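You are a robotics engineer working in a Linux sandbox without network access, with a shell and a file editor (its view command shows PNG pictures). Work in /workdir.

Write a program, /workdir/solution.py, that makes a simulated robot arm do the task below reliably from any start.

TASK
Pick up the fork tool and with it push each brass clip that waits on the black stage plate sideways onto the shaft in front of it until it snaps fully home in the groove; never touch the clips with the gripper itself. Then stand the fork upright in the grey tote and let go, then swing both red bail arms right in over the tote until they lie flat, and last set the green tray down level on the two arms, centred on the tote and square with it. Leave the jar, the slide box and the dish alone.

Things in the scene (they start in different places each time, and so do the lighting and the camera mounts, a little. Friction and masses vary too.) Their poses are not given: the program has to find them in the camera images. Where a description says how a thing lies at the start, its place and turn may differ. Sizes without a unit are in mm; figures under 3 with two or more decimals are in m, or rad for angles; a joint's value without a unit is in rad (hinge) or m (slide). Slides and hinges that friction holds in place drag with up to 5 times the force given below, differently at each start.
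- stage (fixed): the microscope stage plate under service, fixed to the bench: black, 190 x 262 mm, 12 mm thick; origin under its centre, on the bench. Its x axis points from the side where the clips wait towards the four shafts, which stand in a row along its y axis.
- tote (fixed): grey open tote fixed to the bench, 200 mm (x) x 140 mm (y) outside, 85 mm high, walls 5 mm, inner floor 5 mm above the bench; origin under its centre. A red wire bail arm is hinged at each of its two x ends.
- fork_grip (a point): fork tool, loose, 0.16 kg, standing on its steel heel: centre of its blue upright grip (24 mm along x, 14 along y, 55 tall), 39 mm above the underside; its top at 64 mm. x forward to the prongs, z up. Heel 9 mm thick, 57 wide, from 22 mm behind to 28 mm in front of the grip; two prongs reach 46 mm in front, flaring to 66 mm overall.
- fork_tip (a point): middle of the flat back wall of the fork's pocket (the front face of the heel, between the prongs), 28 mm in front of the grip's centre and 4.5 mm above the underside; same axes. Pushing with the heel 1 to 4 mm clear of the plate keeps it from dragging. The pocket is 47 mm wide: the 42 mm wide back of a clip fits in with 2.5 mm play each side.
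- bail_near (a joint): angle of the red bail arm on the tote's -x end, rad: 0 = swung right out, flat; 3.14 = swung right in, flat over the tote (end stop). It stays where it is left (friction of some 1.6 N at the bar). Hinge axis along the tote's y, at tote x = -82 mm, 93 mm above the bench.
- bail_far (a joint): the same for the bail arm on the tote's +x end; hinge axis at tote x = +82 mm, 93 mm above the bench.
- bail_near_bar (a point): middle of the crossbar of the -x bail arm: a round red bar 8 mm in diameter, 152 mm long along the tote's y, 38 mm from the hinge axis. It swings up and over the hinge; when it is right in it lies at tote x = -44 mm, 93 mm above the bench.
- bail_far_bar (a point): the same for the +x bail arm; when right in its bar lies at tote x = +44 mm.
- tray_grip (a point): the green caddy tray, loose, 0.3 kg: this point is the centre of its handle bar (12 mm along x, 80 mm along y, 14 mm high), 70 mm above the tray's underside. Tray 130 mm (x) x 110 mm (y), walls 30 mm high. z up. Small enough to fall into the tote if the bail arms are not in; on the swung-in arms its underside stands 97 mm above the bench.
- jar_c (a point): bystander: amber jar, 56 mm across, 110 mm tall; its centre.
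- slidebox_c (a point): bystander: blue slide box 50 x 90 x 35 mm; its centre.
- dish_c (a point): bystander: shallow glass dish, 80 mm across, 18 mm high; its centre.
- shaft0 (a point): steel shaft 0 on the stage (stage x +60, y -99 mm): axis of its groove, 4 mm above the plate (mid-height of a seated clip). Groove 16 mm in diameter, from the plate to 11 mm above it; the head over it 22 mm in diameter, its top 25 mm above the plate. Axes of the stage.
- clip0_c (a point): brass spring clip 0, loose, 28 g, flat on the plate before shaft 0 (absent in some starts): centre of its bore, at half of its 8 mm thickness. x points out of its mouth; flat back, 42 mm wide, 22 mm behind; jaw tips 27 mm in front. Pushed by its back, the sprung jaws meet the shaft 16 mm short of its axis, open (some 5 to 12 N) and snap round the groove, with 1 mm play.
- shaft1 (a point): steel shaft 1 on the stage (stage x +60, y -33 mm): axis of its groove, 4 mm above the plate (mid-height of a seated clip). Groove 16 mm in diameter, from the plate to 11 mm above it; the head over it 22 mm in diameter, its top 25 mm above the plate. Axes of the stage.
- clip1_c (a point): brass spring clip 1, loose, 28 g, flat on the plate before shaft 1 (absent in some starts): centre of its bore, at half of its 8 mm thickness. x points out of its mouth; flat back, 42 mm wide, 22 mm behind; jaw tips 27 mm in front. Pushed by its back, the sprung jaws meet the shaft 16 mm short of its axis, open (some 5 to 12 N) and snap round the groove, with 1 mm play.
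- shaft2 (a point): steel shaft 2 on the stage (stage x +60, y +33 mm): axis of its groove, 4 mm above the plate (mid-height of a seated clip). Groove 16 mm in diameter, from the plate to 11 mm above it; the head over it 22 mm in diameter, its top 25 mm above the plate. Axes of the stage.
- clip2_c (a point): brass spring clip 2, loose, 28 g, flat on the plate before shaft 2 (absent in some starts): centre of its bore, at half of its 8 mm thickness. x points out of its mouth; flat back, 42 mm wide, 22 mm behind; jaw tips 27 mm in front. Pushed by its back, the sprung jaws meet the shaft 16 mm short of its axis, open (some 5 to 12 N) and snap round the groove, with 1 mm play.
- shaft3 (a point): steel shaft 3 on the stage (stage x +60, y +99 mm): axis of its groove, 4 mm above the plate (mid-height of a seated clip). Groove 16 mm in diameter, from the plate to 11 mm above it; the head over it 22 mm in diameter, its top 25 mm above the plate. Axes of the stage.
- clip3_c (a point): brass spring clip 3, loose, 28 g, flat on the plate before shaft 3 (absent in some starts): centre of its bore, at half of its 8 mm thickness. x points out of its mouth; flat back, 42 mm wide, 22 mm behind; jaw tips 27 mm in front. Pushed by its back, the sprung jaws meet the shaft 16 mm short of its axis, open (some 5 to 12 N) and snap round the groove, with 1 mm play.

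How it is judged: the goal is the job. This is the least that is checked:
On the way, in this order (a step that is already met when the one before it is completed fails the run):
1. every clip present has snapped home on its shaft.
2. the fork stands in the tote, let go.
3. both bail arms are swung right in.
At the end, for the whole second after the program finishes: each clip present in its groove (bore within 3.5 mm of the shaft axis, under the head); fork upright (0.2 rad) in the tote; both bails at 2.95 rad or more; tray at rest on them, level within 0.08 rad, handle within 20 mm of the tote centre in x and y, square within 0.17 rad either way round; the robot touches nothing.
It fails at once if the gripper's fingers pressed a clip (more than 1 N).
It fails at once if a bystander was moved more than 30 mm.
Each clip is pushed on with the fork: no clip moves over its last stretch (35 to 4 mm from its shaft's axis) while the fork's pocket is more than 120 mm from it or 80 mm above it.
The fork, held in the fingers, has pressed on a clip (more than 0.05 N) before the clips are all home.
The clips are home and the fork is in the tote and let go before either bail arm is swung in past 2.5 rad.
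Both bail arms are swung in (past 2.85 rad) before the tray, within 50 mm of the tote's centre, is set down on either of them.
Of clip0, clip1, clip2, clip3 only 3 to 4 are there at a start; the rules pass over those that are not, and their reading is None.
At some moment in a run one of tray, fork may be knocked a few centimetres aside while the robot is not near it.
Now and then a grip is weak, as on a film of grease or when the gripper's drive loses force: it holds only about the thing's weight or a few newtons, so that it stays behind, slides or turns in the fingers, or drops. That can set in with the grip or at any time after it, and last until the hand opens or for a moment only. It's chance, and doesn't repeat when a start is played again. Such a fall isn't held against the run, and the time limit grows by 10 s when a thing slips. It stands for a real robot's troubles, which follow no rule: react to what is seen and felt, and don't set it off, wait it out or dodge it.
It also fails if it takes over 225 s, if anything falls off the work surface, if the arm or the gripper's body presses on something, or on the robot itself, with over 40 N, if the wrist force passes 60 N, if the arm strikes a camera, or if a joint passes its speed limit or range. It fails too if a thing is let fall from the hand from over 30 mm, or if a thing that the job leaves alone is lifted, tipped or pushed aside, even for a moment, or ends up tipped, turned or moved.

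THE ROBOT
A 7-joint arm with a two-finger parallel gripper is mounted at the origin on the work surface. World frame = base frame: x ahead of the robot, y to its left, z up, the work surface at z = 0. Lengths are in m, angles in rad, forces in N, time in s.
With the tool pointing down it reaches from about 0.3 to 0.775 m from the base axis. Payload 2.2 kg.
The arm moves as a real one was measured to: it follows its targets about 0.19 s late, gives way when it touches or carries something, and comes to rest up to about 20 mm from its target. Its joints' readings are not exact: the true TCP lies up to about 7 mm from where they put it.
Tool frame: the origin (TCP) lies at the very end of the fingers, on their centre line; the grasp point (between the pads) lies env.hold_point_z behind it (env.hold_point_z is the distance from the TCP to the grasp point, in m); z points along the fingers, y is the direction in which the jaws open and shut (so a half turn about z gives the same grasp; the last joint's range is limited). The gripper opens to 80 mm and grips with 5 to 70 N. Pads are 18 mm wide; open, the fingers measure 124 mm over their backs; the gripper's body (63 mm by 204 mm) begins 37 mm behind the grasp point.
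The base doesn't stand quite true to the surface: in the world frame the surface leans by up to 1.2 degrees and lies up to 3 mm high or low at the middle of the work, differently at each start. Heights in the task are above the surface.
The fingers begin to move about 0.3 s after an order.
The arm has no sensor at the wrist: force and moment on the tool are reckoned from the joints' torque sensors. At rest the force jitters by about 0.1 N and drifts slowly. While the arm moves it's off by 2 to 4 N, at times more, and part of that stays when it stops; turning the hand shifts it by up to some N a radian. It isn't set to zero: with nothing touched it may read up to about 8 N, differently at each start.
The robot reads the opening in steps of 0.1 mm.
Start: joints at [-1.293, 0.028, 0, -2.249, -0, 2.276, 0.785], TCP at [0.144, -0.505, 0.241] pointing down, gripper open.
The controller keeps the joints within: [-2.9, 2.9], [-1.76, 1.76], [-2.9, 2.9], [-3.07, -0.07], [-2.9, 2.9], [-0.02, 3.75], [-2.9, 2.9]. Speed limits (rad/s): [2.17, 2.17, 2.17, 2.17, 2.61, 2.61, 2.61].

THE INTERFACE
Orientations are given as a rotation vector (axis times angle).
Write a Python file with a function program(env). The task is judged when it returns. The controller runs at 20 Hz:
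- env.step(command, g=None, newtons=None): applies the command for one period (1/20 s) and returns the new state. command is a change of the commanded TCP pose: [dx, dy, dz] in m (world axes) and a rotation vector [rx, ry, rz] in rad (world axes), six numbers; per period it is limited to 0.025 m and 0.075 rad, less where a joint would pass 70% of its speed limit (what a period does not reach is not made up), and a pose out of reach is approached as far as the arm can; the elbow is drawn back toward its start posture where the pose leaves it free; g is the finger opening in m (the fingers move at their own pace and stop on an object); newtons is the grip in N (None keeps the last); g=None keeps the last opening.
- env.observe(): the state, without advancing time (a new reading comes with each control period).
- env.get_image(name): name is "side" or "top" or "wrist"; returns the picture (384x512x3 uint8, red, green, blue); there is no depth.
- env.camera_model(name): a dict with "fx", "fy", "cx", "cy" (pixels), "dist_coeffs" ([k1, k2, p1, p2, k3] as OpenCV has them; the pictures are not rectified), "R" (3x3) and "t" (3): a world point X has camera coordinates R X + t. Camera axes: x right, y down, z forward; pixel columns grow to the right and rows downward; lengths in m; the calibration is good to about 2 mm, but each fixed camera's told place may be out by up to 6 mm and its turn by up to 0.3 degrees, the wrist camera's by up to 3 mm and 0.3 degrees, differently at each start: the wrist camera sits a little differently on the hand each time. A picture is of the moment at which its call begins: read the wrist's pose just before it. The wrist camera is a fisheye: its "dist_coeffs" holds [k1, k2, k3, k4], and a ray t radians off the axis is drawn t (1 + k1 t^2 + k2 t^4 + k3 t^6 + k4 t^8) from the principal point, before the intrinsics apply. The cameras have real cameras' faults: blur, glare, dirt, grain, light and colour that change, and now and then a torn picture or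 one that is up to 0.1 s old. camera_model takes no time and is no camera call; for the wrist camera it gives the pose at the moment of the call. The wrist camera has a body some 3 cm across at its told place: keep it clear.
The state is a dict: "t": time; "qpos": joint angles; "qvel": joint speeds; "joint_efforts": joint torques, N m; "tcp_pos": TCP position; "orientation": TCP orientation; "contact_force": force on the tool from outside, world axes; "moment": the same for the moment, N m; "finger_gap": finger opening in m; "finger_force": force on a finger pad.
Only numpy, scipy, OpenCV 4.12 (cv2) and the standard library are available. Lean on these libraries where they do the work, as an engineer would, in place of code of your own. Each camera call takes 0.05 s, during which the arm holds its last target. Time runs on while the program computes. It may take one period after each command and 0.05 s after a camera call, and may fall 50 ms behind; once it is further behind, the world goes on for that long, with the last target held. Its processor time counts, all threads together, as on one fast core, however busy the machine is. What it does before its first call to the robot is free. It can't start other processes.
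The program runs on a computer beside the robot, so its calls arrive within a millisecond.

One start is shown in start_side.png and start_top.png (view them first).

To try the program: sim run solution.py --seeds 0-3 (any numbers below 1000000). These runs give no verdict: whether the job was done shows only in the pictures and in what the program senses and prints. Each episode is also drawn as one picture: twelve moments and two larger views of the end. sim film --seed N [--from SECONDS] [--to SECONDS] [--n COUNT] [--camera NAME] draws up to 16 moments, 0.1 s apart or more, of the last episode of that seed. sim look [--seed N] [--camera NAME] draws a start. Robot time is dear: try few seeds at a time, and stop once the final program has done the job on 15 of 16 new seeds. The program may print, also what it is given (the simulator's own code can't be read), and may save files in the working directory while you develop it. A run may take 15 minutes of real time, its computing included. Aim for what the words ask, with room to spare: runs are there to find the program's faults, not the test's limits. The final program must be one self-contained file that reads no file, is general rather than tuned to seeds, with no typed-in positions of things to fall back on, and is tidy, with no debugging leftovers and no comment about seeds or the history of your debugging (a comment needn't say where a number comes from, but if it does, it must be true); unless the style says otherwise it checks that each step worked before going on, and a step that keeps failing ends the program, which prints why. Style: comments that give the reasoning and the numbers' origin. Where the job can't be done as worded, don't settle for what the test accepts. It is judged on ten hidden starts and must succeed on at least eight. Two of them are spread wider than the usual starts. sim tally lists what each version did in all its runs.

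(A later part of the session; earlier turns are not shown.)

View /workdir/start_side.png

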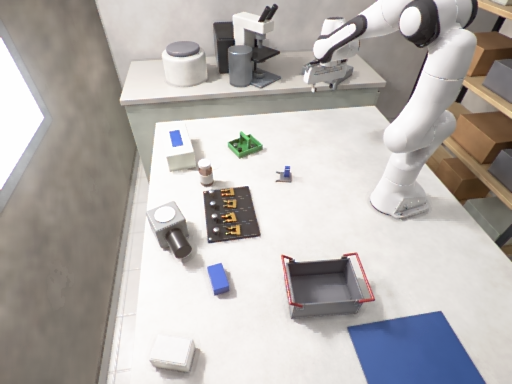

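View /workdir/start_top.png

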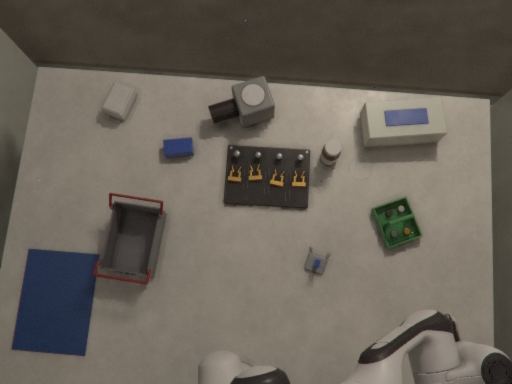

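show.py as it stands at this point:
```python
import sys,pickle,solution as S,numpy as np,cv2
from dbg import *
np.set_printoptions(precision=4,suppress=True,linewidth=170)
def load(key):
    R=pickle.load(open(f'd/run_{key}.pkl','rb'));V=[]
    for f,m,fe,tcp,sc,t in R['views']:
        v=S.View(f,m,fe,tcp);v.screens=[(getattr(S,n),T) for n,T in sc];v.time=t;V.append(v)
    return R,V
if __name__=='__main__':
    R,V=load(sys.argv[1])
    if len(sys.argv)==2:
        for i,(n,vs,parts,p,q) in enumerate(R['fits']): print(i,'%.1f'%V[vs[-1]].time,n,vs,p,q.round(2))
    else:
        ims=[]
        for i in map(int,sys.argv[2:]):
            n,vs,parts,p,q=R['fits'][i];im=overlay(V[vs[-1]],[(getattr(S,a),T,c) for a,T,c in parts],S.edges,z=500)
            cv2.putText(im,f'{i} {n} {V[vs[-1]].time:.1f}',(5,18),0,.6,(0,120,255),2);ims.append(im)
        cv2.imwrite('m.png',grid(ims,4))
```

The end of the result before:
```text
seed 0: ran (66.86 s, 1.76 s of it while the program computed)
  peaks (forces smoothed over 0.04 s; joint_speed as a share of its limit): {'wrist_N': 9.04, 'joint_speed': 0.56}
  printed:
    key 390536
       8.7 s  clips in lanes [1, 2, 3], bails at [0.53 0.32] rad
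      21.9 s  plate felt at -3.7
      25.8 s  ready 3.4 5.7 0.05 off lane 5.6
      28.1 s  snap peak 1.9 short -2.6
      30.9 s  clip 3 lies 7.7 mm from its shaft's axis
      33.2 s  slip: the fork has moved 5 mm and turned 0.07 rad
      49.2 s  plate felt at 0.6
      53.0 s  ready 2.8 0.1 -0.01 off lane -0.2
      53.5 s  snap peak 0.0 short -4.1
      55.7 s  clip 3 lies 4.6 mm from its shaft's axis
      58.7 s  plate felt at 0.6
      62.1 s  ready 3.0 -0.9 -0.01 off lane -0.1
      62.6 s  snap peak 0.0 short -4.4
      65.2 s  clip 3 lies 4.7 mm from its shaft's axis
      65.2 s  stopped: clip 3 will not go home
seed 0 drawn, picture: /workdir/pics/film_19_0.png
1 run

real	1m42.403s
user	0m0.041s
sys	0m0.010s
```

```bash
cd /workdir; python3 show.py 390536
```

```text
0 0.0 calibrate [0] [-0.0039  0.0002 -0.0011] [0.91]
1 6.1 measure_tote [2] [-0.0099 -0.0095  0.0058 -0.0305  0.5252  0.322 ] [1. 1.]
2 6.1 measure_tote [2] [-0.01   -0.0094  0.0056 -0.0304  0.5463  0.3442] [1. 1.]
3 8.6 measure_stage [3] [-0.0082 -0.0046 -0.0016 -0.0062  0.0114 -0.0039] [0.98]
4 8.6 measure_clip [3] [ 0.0456 -0.1234  0.927 ] [0.14]
5 8.6 measure_clip [3] [-0.0028 -0.0278 -0.2284] [1.]
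6 8.6 measure_clip [3] [ 0.0043  0.0284 -0.1356] [1.]
7 8.6 measure_clip [3] [ 0.0043  0.1023 -0.0268] [0.97]
8 10.6 measure_fork [4] [ 0.0004  0.0002 -0.0011 -0.1423  0.0075  0.0014] [0.96]
9 10.6 measure_fork [4] [ 0.0012  0.0008 -0.0013 -0.1188 -0.0055  0.0114] [0.99 0.59]
10 10.6 measure_fork [4] [-0.0016 -0.0071  0.0001  0.5327  0.0048 -0.0032] [0.75]
11 10.6 measure_fork [4] [-0.0018 -0.0083  0.0001  0.5509  0.0133 -0.0235] [0.74 0.45]
12 10.6 measure_fork [4] [-0.0001 -0.0008 -0.0009  1.4154  0.0013 -0.0027] [0.94]
13 10.6 measure_fork [4] [ 0.0002 -0.0024 -0.0016  1.3981  0.0239 -0.0065] [1.   0.36]
14 10.6 measure_fork [4] [-0.0001 -0.0002 -0.0012  0.6419 -0.009  -0.0005] [0.99]
15 10.6 measure_fork [4] [-0.0015 -0.0017 -0.0018  0.6084  0.0204 -0.0059] [1.   0.34]
16 12.7 measure_fork [4, 5] [ 0.0008 -0.     -0.0005 -0.0108  0.0034 -0.0056] [0.92]
17 12.7 measure_fork [4, 5] [ 0.0006 -0.0007 -0.0009 -0.0163  0.0097 -0.0154] [0.9  0.44]
18 15.7 measure_fork [6] [-0.0002 -0.0018 -0.0001  0.0004 -0.0001 -0.0001] [1.]
19 15.7 measure_fork [6] [-0.0002 -0.0018  0.0005  0.0022  0.0001 -0.0015] [1.  0.5]
20 17.1 measure_fork [7] [ 0.0003 -0.0007 -0.002   0.0017  0.0004  0.0159] [1.]
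21 17.1 measure_fork [7] [-0.0007 -0.0008  0.0017  0.0066 -0.0065 -0.069 ] [0.82 0.65]
22 20.3 measure_fork [8] [ 0.0003 -0.0002 -0.0015  0.0019  0.0012  0.03  ] [1.]
23 20.3 measure_fork [8] [-0.0003  0.0007  0.0029  0.0118 -0.0104 -0.0528] [0.88 0.62]
24 20.3 measure_stage [8] [ 0.0019  0.0013  0.0026 -0.001  -0.0004  0.0007] [0.94]
25 20.3 measure_clip [8] [ 0.009   0.0996 -0.0357] [0.89]
26 25.7 measure_fork [9] [ 0.0002 -0.0002 -0.0012  0.0016  0.0016  0.0232] [1.]
27 25.7 measure_fork [9] [-0.0014  0.001   0.0037  0.0116 -0.005  -0.0693] [0.82 0.49]
28 25.7 measure_stage [9] [ 0.001   0.     -0.0003  0.0006 -0.0008  0.001 ] [0.95]
29 25.7 measure_clip [9] [0.0272 0.1046 0.0515] [0.92]
30 30.9 measure_fork [10] [ 0.0002 -0.0001 -0.0015  0.0019  0.0013  0.0321] [1.]
31 30.9 measure_fork [10] [-0.0008  0.0009  0.0036  0.0138 -0.0083 -0.0645] [0.79 0.58]
32 30.9 measure_stage [10] [-0.0004  0.0003  0.0003 -0.0007 -0.0001  0.0004] [0.95]
33 30.9 measure_clip [10] [0.0677 0.0995 0.0461] [0.76]
34 33.1 measure_fork [11] [ 0.0002  0.     -0.0013  0.0018  0.0013  0.0312] [1.]
35 33.1 measure_fork [11] [-0.0011  0.0023  0.0048  0.0153 -0.0097 -0.0648] [0.95 0.62]
36 38.1 measure_fork [12] [-0.0009 -0.0012 -0.0009  0.0532 -0.0005  0.0007] [1.]
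37 38.1 measure_fork [12] [-0.0003 -0.002  -0.0005  0.0675 -0.0086 -0.0131] [0.96 0.7 ]
38 38.1 measure_fork [12] [-0.0015 -0.0002 -0.0009 -0.7267 -0.0005  0.0007] [0.96]
39 38.1 measure_fork [12] [-0.0016 -0.0012 -0.0005 -0.7165 -0.0088 -0.0129] [0.96 0.7 ]
40 38.1 measure_fork [12] [-0.0011  0.0008 -0.0001 -1.039  -0.0009  0.0004] [0.36]
41 38.1 measure_fork [12] [-0.0003  0.001   0.     -1.1423 -0.0072  0.0092] [0.29 0.18]
42 38.1 measure_fork [12] [-0.0001  0.0015 -0.0007  0.8214  0.0006 -0.0006] [0.89]
43 38.1 measure_fork [12] [-0.0009  0.0025 -0.0015  0.8097 -0.0027  0.0177] [0.96 0.43]
44 40.3 measure_fork [12, 13] [ 0.0013 -0.0003  0.0015  0.0191 -0.0055 -0.0042] [0.96]
45 40.3 measure_fork [12, 13] [ 0.0011 -0.0003  0.0022  0.0061 -0.0033 -0.0048] [0.97 0.73]
46 43.7 measure_fork [14] [-0.001  -0.0001 -0.0011  0.0004 -0.0013 -0.0004] [1.]
47 43.7 measure_fork [14] [-0.0008  0.     -0.0009  0.0014 -0.0033 -0.0021] [1.   0.75]
48 45.1 measure_fork [15] [ 0.0007 -0.0028 -0.0041  0.0007  0.0001  0.0176] [1.]
49 45.1 measure_fork [15] [-0.0003  0.0015  0.0014 -0.0003 -0.0115 -0.0147] [0.98 0.83]
50 47.6 measure_fork [16] [ 0.0007 -0.0029 -0.004   0.001   0.0006  0.0129] [1.]
51 47.6 measure_fork [16] [-0.0003  0.0003  0.0014  0.0068 -0.0104 -0.0375] [1.   0.78]
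52 47.6 measure_stage [16] [ 0.0004 -0.0011 -0.0005  0.0028 -0.0005  0.0012] [1.]
53 47.6 measure_clip [16] [0.0639 0.0993 0.048 ] [0.85]
54 53.0 measure_fork [17] [ 0.0006 -0.0028 -0.0039  0.001   0.0007  0.0134] [1.]
55 53.0 measure_fork [17] [-0.0004 -0.0025 -0.0013 -0.0006 -0.0013 -0.0413] [0.86 0.63]
56 53.0 measure_stage [17] [-0.     -0.0002 -0.0002 -0.0015 -0.0006  0.0011] [0.98]
57 53.0 measure_clip [17] [ 0.064   0.0988 -0.0114] [0.63]
58 55.6 measure_fork [18] [ 0.0008 -0.0029 -0.0042  0.001   0.0002  0.0182] [1.]
59 55.6 measure_fork [18] [-0.0002  0.0006  0.0014  0.0038 -0.0108 -0.0304] [1.   0.86]
60 55.6 measure_stage [18] [ 0.0001  0.0006  0.0001  0.0015 -0.0007  0.001 ] [0.99]
61 55.6 measure_clip [18] [ 0.0646  0.099  -0.015 ] [0.9]
62 57.2 measure_fork [19] [ 0.0007 -0.0027 -0.0039  0.0005  0.0004  0.0145] [1.]
63 57.2 measure_fork [19] [-0.0003  0.0006  0.0016  0.0059 -0.0102 -0.0373] [0.98 0.85]
64 57.2 measure_stage [19] [-0.0001 -0.0001 -0.0002 -0.     -0.0006  0.001 ] [1.]
65 57.2 measure_clip [19] [ 0.0643  0.0989 -0.0212] [0.81]
66 62.0 measure_fork [20] [ 0.0006 -0.0028 -0.0038  0.0012  0.0008  0.0128] [1.]
67 62.0 measure_fork [20] [-0.0004 -0.0021 -0.001   0.0043 -0.001  -0.0402] [0.88 0.64]
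68 62.0 measure_stage [20] [ 0.0001 -0.0005 -0.0001 -0.0013 -0.0005  0.0008] [0.98]
69 62.0 measure_clip [20] [ 0.0643  0.0989 -0.0138] [0.71]
70 65.1 measure_fork [21] [ 0.0008 -0.0029 -0.0042  0.001   0.0003  0.018 ] [1.]
71 65.1 measure_fork [21] [-0.0003  0.0006  0.0014  0.0033 -0.0115 -0.0307] [1.   0.82]
72 65.1 measure_stage [21] [-0.0001  0.0007  0.      0.0016 -0.0005  0.0008] [1.]
73 65.1 measure_clip [21] [ 0.0647  0.099  -0.0227] [0.83]
```

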